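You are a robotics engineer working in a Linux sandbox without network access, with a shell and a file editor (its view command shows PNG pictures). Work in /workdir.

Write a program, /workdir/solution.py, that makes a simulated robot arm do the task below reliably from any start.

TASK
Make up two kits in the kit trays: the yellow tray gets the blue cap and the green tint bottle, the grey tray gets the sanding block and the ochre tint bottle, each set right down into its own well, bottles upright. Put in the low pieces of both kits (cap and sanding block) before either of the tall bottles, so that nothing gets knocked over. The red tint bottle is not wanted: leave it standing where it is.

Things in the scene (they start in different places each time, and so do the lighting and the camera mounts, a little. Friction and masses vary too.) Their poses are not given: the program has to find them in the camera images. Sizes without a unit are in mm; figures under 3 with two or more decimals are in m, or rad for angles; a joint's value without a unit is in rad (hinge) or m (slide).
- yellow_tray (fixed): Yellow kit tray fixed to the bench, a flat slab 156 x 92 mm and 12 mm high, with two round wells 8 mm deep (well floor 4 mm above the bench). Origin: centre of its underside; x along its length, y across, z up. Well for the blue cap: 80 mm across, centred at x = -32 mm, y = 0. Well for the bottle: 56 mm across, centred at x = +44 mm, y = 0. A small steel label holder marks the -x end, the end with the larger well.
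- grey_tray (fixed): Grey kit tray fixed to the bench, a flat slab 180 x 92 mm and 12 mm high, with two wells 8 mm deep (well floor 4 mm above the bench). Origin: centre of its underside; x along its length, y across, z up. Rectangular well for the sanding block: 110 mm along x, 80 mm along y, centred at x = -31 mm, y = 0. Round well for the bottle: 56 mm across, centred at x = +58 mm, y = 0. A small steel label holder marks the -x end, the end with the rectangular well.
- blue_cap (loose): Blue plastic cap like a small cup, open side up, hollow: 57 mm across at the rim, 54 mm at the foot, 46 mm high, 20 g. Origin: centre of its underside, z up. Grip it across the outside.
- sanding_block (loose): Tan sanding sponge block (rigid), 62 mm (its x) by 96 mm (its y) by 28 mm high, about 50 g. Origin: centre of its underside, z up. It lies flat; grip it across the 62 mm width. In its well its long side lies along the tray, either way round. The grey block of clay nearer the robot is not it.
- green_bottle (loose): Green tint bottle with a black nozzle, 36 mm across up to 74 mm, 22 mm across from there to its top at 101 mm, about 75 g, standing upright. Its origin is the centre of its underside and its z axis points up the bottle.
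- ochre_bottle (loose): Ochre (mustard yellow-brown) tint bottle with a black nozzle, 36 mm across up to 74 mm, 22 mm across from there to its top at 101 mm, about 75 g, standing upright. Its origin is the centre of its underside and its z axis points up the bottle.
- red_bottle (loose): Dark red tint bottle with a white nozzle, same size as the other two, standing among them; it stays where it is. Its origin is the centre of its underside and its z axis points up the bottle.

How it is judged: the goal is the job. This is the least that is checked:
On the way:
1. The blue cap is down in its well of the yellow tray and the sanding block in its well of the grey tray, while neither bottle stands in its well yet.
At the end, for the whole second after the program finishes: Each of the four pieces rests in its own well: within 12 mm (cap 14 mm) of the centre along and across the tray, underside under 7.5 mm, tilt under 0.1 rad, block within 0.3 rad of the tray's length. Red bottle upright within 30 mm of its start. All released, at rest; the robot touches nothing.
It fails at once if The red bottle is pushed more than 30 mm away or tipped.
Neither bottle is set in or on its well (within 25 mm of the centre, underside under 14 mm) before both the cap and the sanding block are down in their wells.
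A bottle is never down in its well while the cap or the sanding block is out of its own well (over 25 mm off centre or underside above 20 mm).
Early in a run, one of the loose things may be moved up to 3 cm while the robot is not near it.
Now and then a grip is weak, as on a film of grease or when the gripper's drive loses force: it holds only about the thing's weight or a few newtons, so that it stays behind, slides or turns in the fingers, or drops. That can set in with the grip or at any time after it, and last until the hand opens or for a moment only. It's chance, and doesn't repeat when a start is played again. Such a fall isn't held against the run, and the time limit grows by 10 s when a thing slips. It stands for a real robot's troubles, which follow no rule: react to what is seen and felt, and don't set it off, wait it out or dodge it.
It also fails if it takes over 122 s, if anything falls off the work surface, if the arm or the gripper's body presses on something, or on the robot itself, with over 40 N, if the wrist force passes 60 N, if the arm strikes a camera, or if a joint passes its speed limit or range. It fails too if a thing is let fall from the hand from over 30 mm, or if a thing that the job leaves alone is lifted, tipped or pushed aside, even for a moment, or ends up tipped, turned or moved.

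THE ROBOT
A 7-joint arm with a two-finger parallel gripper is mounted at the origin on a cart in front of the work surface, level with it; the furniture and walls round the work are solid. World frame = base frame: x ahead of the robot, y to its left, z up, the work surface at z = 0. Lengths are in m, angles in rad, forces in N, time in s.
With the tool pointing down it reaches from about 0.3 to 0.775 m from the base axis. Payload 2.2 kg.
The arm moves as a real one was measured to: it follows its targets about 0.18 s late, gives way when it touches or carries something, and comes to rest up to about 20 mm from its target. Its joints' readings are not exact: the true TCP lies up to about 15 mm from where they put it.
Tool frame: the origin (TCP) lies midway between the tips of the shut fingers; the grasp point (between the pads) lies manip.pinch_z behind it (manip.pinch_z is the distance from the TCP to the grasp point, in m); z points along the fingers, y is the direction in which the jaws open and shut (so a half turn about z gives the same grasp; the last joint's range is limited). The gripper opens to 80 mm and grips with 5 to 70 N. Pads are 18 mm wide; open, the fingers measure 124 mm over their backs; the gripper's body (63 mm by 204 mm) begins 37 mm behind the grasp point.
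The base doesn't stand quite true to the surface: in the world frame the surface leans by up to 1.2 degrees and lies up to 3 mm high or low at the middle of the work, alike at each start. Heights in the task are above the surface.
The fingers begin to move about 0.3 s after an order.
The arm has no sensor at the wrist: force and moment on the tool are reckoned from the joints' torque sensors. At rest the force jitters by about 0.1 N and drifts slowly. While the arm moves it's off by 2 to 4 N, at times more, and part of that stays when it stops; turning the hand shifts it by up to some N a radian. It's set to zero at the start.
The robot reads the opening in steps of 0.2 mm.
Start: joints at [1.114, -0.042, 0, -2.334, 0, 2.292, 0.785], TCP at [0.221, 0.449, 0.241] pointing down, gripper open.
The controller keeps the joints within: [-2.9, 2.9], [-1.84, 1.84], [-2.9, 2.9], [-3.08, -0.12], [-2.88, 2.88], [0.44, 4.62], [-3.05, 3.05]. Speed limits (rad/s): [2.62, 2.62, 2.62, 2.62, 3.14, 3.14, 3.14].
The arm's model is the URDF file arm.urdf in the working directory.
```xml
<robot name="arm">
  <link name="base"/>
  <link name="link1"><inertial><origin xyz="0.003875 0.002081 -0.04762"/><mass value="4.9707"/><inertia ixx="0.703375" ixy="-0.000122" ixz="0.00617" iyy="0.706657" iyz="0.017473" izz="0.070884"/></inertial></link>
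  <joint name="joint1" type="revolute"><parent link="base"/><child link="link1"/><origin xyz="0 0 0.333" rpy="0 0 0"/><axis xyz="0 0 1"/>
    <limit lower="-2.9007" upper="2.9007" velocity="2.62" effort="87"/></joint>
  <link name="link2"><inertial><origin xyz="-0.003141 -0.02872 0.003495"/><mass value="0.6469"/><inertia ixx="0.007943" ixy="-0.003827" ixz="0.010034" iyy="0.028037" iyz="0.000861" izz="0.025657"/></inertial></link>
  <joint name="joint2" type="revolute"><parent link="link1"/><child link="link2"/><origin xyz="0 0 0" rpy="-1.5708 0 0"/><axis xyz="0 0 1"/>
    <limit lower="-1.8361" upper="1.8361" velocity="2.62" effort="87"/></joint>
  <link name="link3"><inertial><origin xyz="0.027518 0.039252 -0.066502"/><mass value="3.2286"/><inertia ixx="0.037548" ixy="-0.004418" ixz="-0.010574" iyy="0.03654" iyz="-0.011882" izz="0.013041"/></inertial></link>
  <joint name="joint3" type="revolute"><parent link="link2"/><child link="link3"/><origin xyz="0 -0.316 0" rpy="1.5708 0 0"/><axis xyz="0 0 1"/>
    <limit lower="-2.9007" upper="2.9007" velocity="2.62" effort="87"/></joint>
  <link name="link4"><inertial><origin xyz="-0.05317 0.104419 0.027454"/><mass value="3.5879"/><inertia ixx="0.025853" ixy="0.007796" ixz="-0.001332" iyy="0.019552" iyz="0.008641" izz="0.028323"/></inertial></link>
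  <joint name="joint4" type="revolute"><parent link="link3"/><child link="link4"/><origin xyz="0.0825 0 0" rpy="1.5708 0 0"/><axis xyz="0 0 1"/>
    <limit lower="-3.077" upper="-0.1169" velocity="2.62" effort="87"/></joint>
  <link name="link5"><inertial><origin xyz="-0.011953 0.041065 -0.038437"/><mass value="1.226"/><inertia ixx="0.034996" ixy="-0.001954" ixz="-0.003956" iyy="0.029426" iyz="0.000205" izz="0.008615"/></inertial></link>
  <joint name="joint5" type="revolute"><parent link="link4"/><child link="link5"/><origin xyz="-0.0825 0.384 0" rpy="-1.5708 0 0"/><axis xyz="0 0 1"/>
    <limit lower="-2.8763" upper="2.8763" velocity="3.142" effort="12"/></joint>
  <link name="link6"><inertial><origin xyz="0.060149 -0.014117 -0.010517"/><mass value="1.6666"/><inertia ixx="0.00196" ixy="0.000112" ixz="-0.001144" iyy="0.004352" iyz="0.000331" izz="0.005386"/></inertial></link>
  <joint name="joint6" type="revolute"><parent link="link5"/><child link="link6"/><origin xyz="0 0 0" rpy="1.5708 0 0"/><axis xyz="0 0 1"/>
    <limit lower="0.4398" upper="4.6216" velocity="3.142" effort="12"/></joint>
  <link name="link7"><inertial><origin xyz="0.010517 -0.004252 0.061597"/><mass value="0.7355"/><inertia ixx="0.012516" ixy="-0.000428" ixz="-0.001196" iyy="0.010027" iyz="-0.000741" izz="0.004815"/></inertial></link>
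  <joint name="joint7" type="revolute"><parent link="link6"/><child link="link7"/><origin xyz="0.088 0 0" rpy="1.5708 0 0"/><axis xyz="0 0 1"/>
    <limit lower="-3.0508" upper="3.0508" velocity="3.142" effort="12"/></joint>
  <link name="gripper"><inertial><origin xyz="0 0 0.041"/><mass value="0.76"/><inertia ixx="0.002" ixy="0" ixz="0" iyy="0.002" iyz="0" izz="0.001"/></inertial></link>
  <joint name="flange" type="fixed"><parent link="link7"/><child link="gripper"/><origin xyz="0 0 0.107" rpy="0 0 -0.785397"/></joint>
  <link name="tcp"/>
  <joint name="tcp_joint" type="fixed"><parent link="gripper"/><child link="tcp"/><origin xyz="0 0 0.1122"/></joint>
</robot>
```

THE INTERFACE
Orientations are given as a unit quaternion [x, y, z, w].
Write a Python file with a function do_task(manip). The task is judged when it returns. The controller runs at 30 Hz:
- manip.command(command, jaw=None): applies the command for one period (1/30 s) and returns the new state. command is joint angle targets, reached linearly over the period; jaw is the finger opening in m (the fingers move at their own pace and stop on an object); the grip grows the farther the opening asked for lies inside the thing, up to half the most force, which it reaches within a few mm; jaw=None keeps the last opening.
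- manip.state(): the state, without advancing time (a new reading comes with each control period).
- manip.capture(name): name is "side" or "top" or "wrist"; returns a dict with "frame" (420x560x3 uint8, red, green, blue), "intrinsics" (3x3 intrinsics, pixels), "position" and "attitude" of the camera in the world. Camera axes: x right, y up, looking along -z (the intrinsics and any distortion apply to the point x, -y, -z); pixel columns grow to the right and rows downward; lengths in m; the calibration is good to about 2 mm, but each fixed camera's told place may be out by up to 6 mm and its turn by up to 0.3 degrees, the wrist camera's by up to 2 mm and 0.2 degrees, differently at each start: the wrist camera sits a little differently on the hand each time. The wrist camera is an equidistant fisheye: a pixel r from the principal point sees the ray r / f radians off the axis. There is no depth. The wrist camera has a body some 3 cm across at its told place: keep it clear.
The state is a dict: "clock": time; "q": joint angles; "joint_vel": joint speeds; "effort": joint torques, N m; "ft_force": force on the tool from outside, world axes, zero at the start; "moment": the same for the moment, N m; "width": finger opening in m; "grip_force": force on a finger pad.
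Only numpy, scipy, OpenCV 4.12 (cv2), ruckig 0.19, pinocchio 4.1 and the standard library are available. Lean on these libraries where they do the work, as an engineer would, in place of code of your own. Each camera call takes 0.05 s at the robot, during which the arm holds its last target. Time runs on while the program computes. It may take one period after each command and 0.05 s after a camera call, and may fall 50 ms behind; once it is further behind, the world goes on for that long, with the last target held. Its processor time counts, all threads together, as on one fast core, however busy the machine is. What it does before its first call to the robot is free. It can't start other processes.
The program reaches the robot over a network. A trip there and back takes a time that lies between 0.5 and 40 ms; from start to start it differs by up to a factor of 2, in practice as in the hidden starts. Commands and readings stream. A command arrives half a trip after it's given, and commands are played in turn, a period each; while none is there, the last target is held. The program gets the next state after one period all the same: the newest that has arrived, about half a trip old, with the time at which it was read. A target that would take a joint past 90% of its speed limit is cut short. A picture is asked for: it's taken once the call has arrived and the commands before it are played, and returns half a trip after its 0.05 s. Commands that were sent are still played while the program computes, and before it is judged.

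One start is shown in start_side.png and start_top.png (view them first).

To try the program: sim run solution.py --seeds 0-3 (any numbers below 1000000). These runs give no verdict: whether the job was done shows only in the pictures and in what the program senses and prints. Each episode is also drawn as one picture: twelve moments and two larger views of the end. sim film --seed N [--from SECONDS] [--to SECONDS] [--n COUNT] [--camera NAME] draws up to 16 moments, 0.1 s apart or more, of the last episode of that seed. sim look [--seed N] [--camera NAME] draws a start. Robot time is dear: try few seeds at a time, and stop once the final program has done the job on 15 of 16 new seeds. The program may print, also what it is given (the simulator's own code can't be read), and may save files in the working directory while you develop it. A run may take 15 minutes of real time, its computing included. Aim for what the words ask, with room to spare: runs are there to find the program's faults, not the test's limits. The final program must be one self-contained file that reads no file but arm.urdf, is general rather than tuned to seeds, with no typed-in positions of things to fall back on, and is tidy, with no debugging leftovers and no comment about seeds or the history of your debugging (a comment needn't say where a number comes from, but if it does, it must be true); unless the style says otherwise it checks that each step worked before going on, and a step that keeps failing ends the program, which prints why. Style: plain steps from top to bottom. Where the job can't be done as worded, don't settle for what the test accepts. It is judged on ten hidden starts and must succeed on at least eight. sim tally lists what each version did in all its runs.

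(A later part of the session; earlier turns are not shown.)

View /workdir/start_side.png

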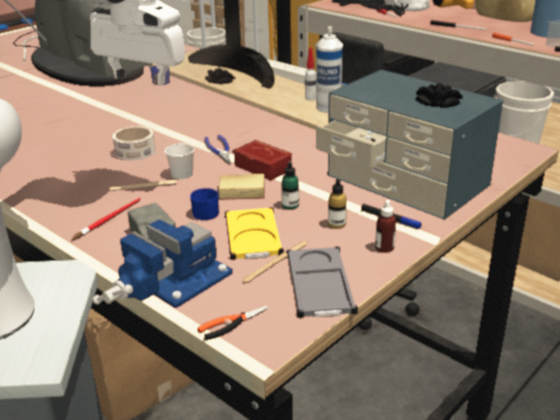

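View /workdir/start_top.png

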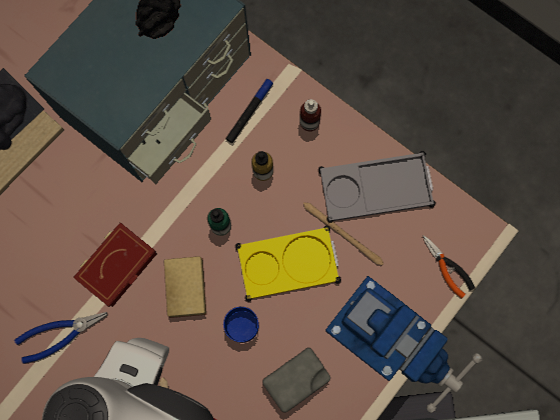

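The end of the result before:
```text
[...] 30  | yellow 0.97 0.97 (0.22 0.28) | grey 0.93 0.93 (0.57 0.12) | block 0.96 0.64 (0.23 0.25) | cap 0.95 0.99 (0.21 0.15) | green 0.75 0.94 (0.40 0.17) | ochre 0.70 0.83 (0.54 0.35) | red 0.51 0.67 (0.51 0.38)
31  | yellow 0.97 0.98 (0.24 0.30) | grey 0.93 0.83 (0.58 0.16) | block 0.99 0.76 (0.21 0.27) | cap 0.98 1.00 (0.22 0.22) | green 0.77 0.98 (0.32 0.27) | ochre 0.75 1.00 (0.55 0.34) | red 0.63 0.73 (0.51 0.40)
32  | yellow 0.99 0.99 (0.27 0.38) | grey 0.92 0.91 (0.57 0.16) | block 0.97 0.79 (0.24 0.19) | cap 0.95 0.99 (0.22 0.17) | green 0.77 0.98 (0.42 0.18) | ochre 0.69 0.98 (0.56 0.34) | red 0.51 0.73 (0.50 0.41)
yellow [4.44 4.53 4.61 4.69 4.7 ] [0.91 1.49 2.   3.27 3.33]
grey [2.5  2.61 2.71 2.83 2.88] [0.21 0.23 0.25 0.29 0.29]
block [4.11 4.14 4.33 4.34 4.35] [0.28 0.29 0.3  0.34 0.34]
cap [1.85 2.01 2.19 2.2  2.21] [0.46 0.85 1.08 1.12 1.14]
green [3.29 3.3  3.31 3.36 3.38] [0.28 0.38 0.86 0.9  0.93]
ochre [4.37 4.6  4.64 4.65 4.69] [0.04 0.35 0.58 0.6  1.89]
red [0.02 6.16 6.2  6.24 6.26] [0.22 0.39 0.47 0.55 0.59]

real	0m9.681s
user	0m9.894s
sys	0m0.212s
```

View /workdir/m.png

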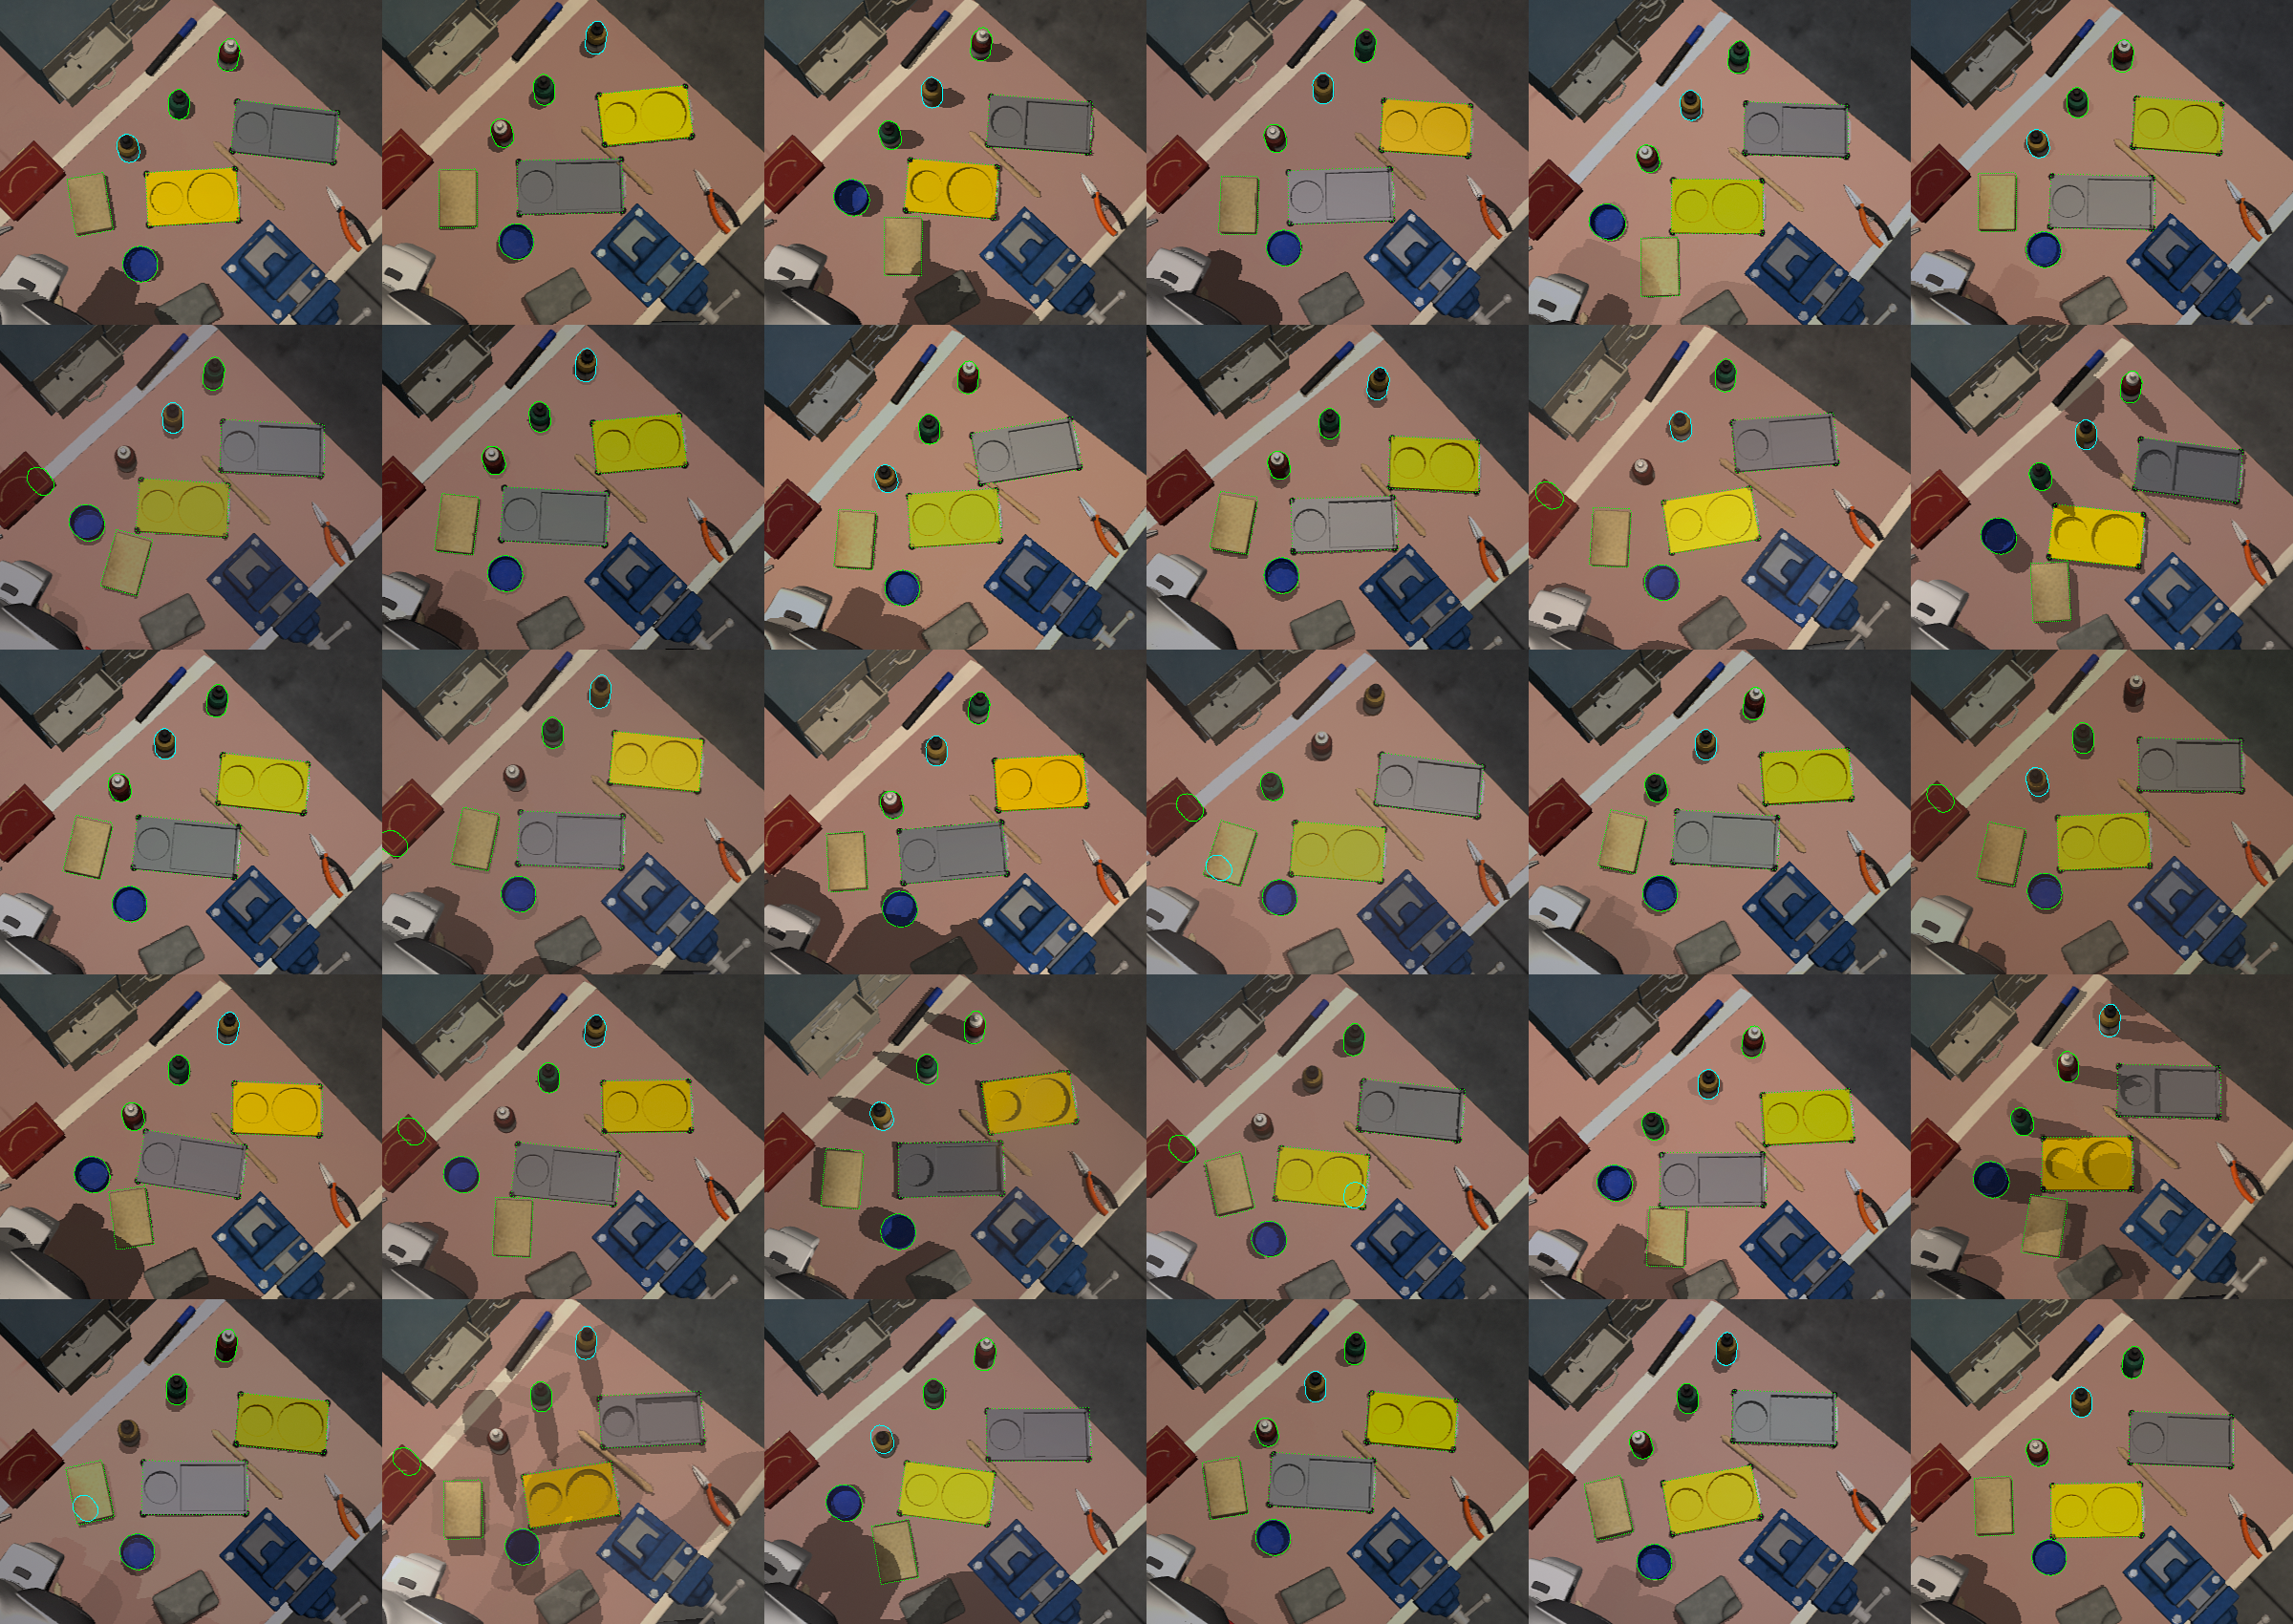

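```bash
cd /workdir; cat > probe0.py <<'E'
import pickle, os
def do_task(manip):
    o={n:manip.capture(n) for n in ('top','side','wrist')}
    pickle.dump(o,open('d/p_%d.pkl'%len(os.listdir('d')),'wb'))
E
for s in 15 21 25 20; do sim run probe0.py --seeds $s-$s | head -1; done; ls d; python3 -c "
import pickle,cv2,numpy as np
r=[]
for i in (3,4,5,6):
    o=pickle.load(open(f'd/p_{i}.pkl','rb'));r.append(np.vstack([cv2.resize(o['top']['frame'][70:350,140:420,::-1],None,fx=2,fy=2),cv2.resize(o['side']['frame'][100:380,150:430,::-1],None,fx=2,fy=2)]))
cv2.imwrite('m.png',np.hstack(r))"
```

View /workdir/m.png

```text
seed 15: ran (1.48 s)
seed 21: ran (1.47 s)
seed 25: ran (1.47 s)
seed 20: ran (1.47 s)
p_0.pkl
p_1.pkl
p_3.pkl
p_4.pkl
p_5.pkl
p_6.pkl
s_2.pkl
```

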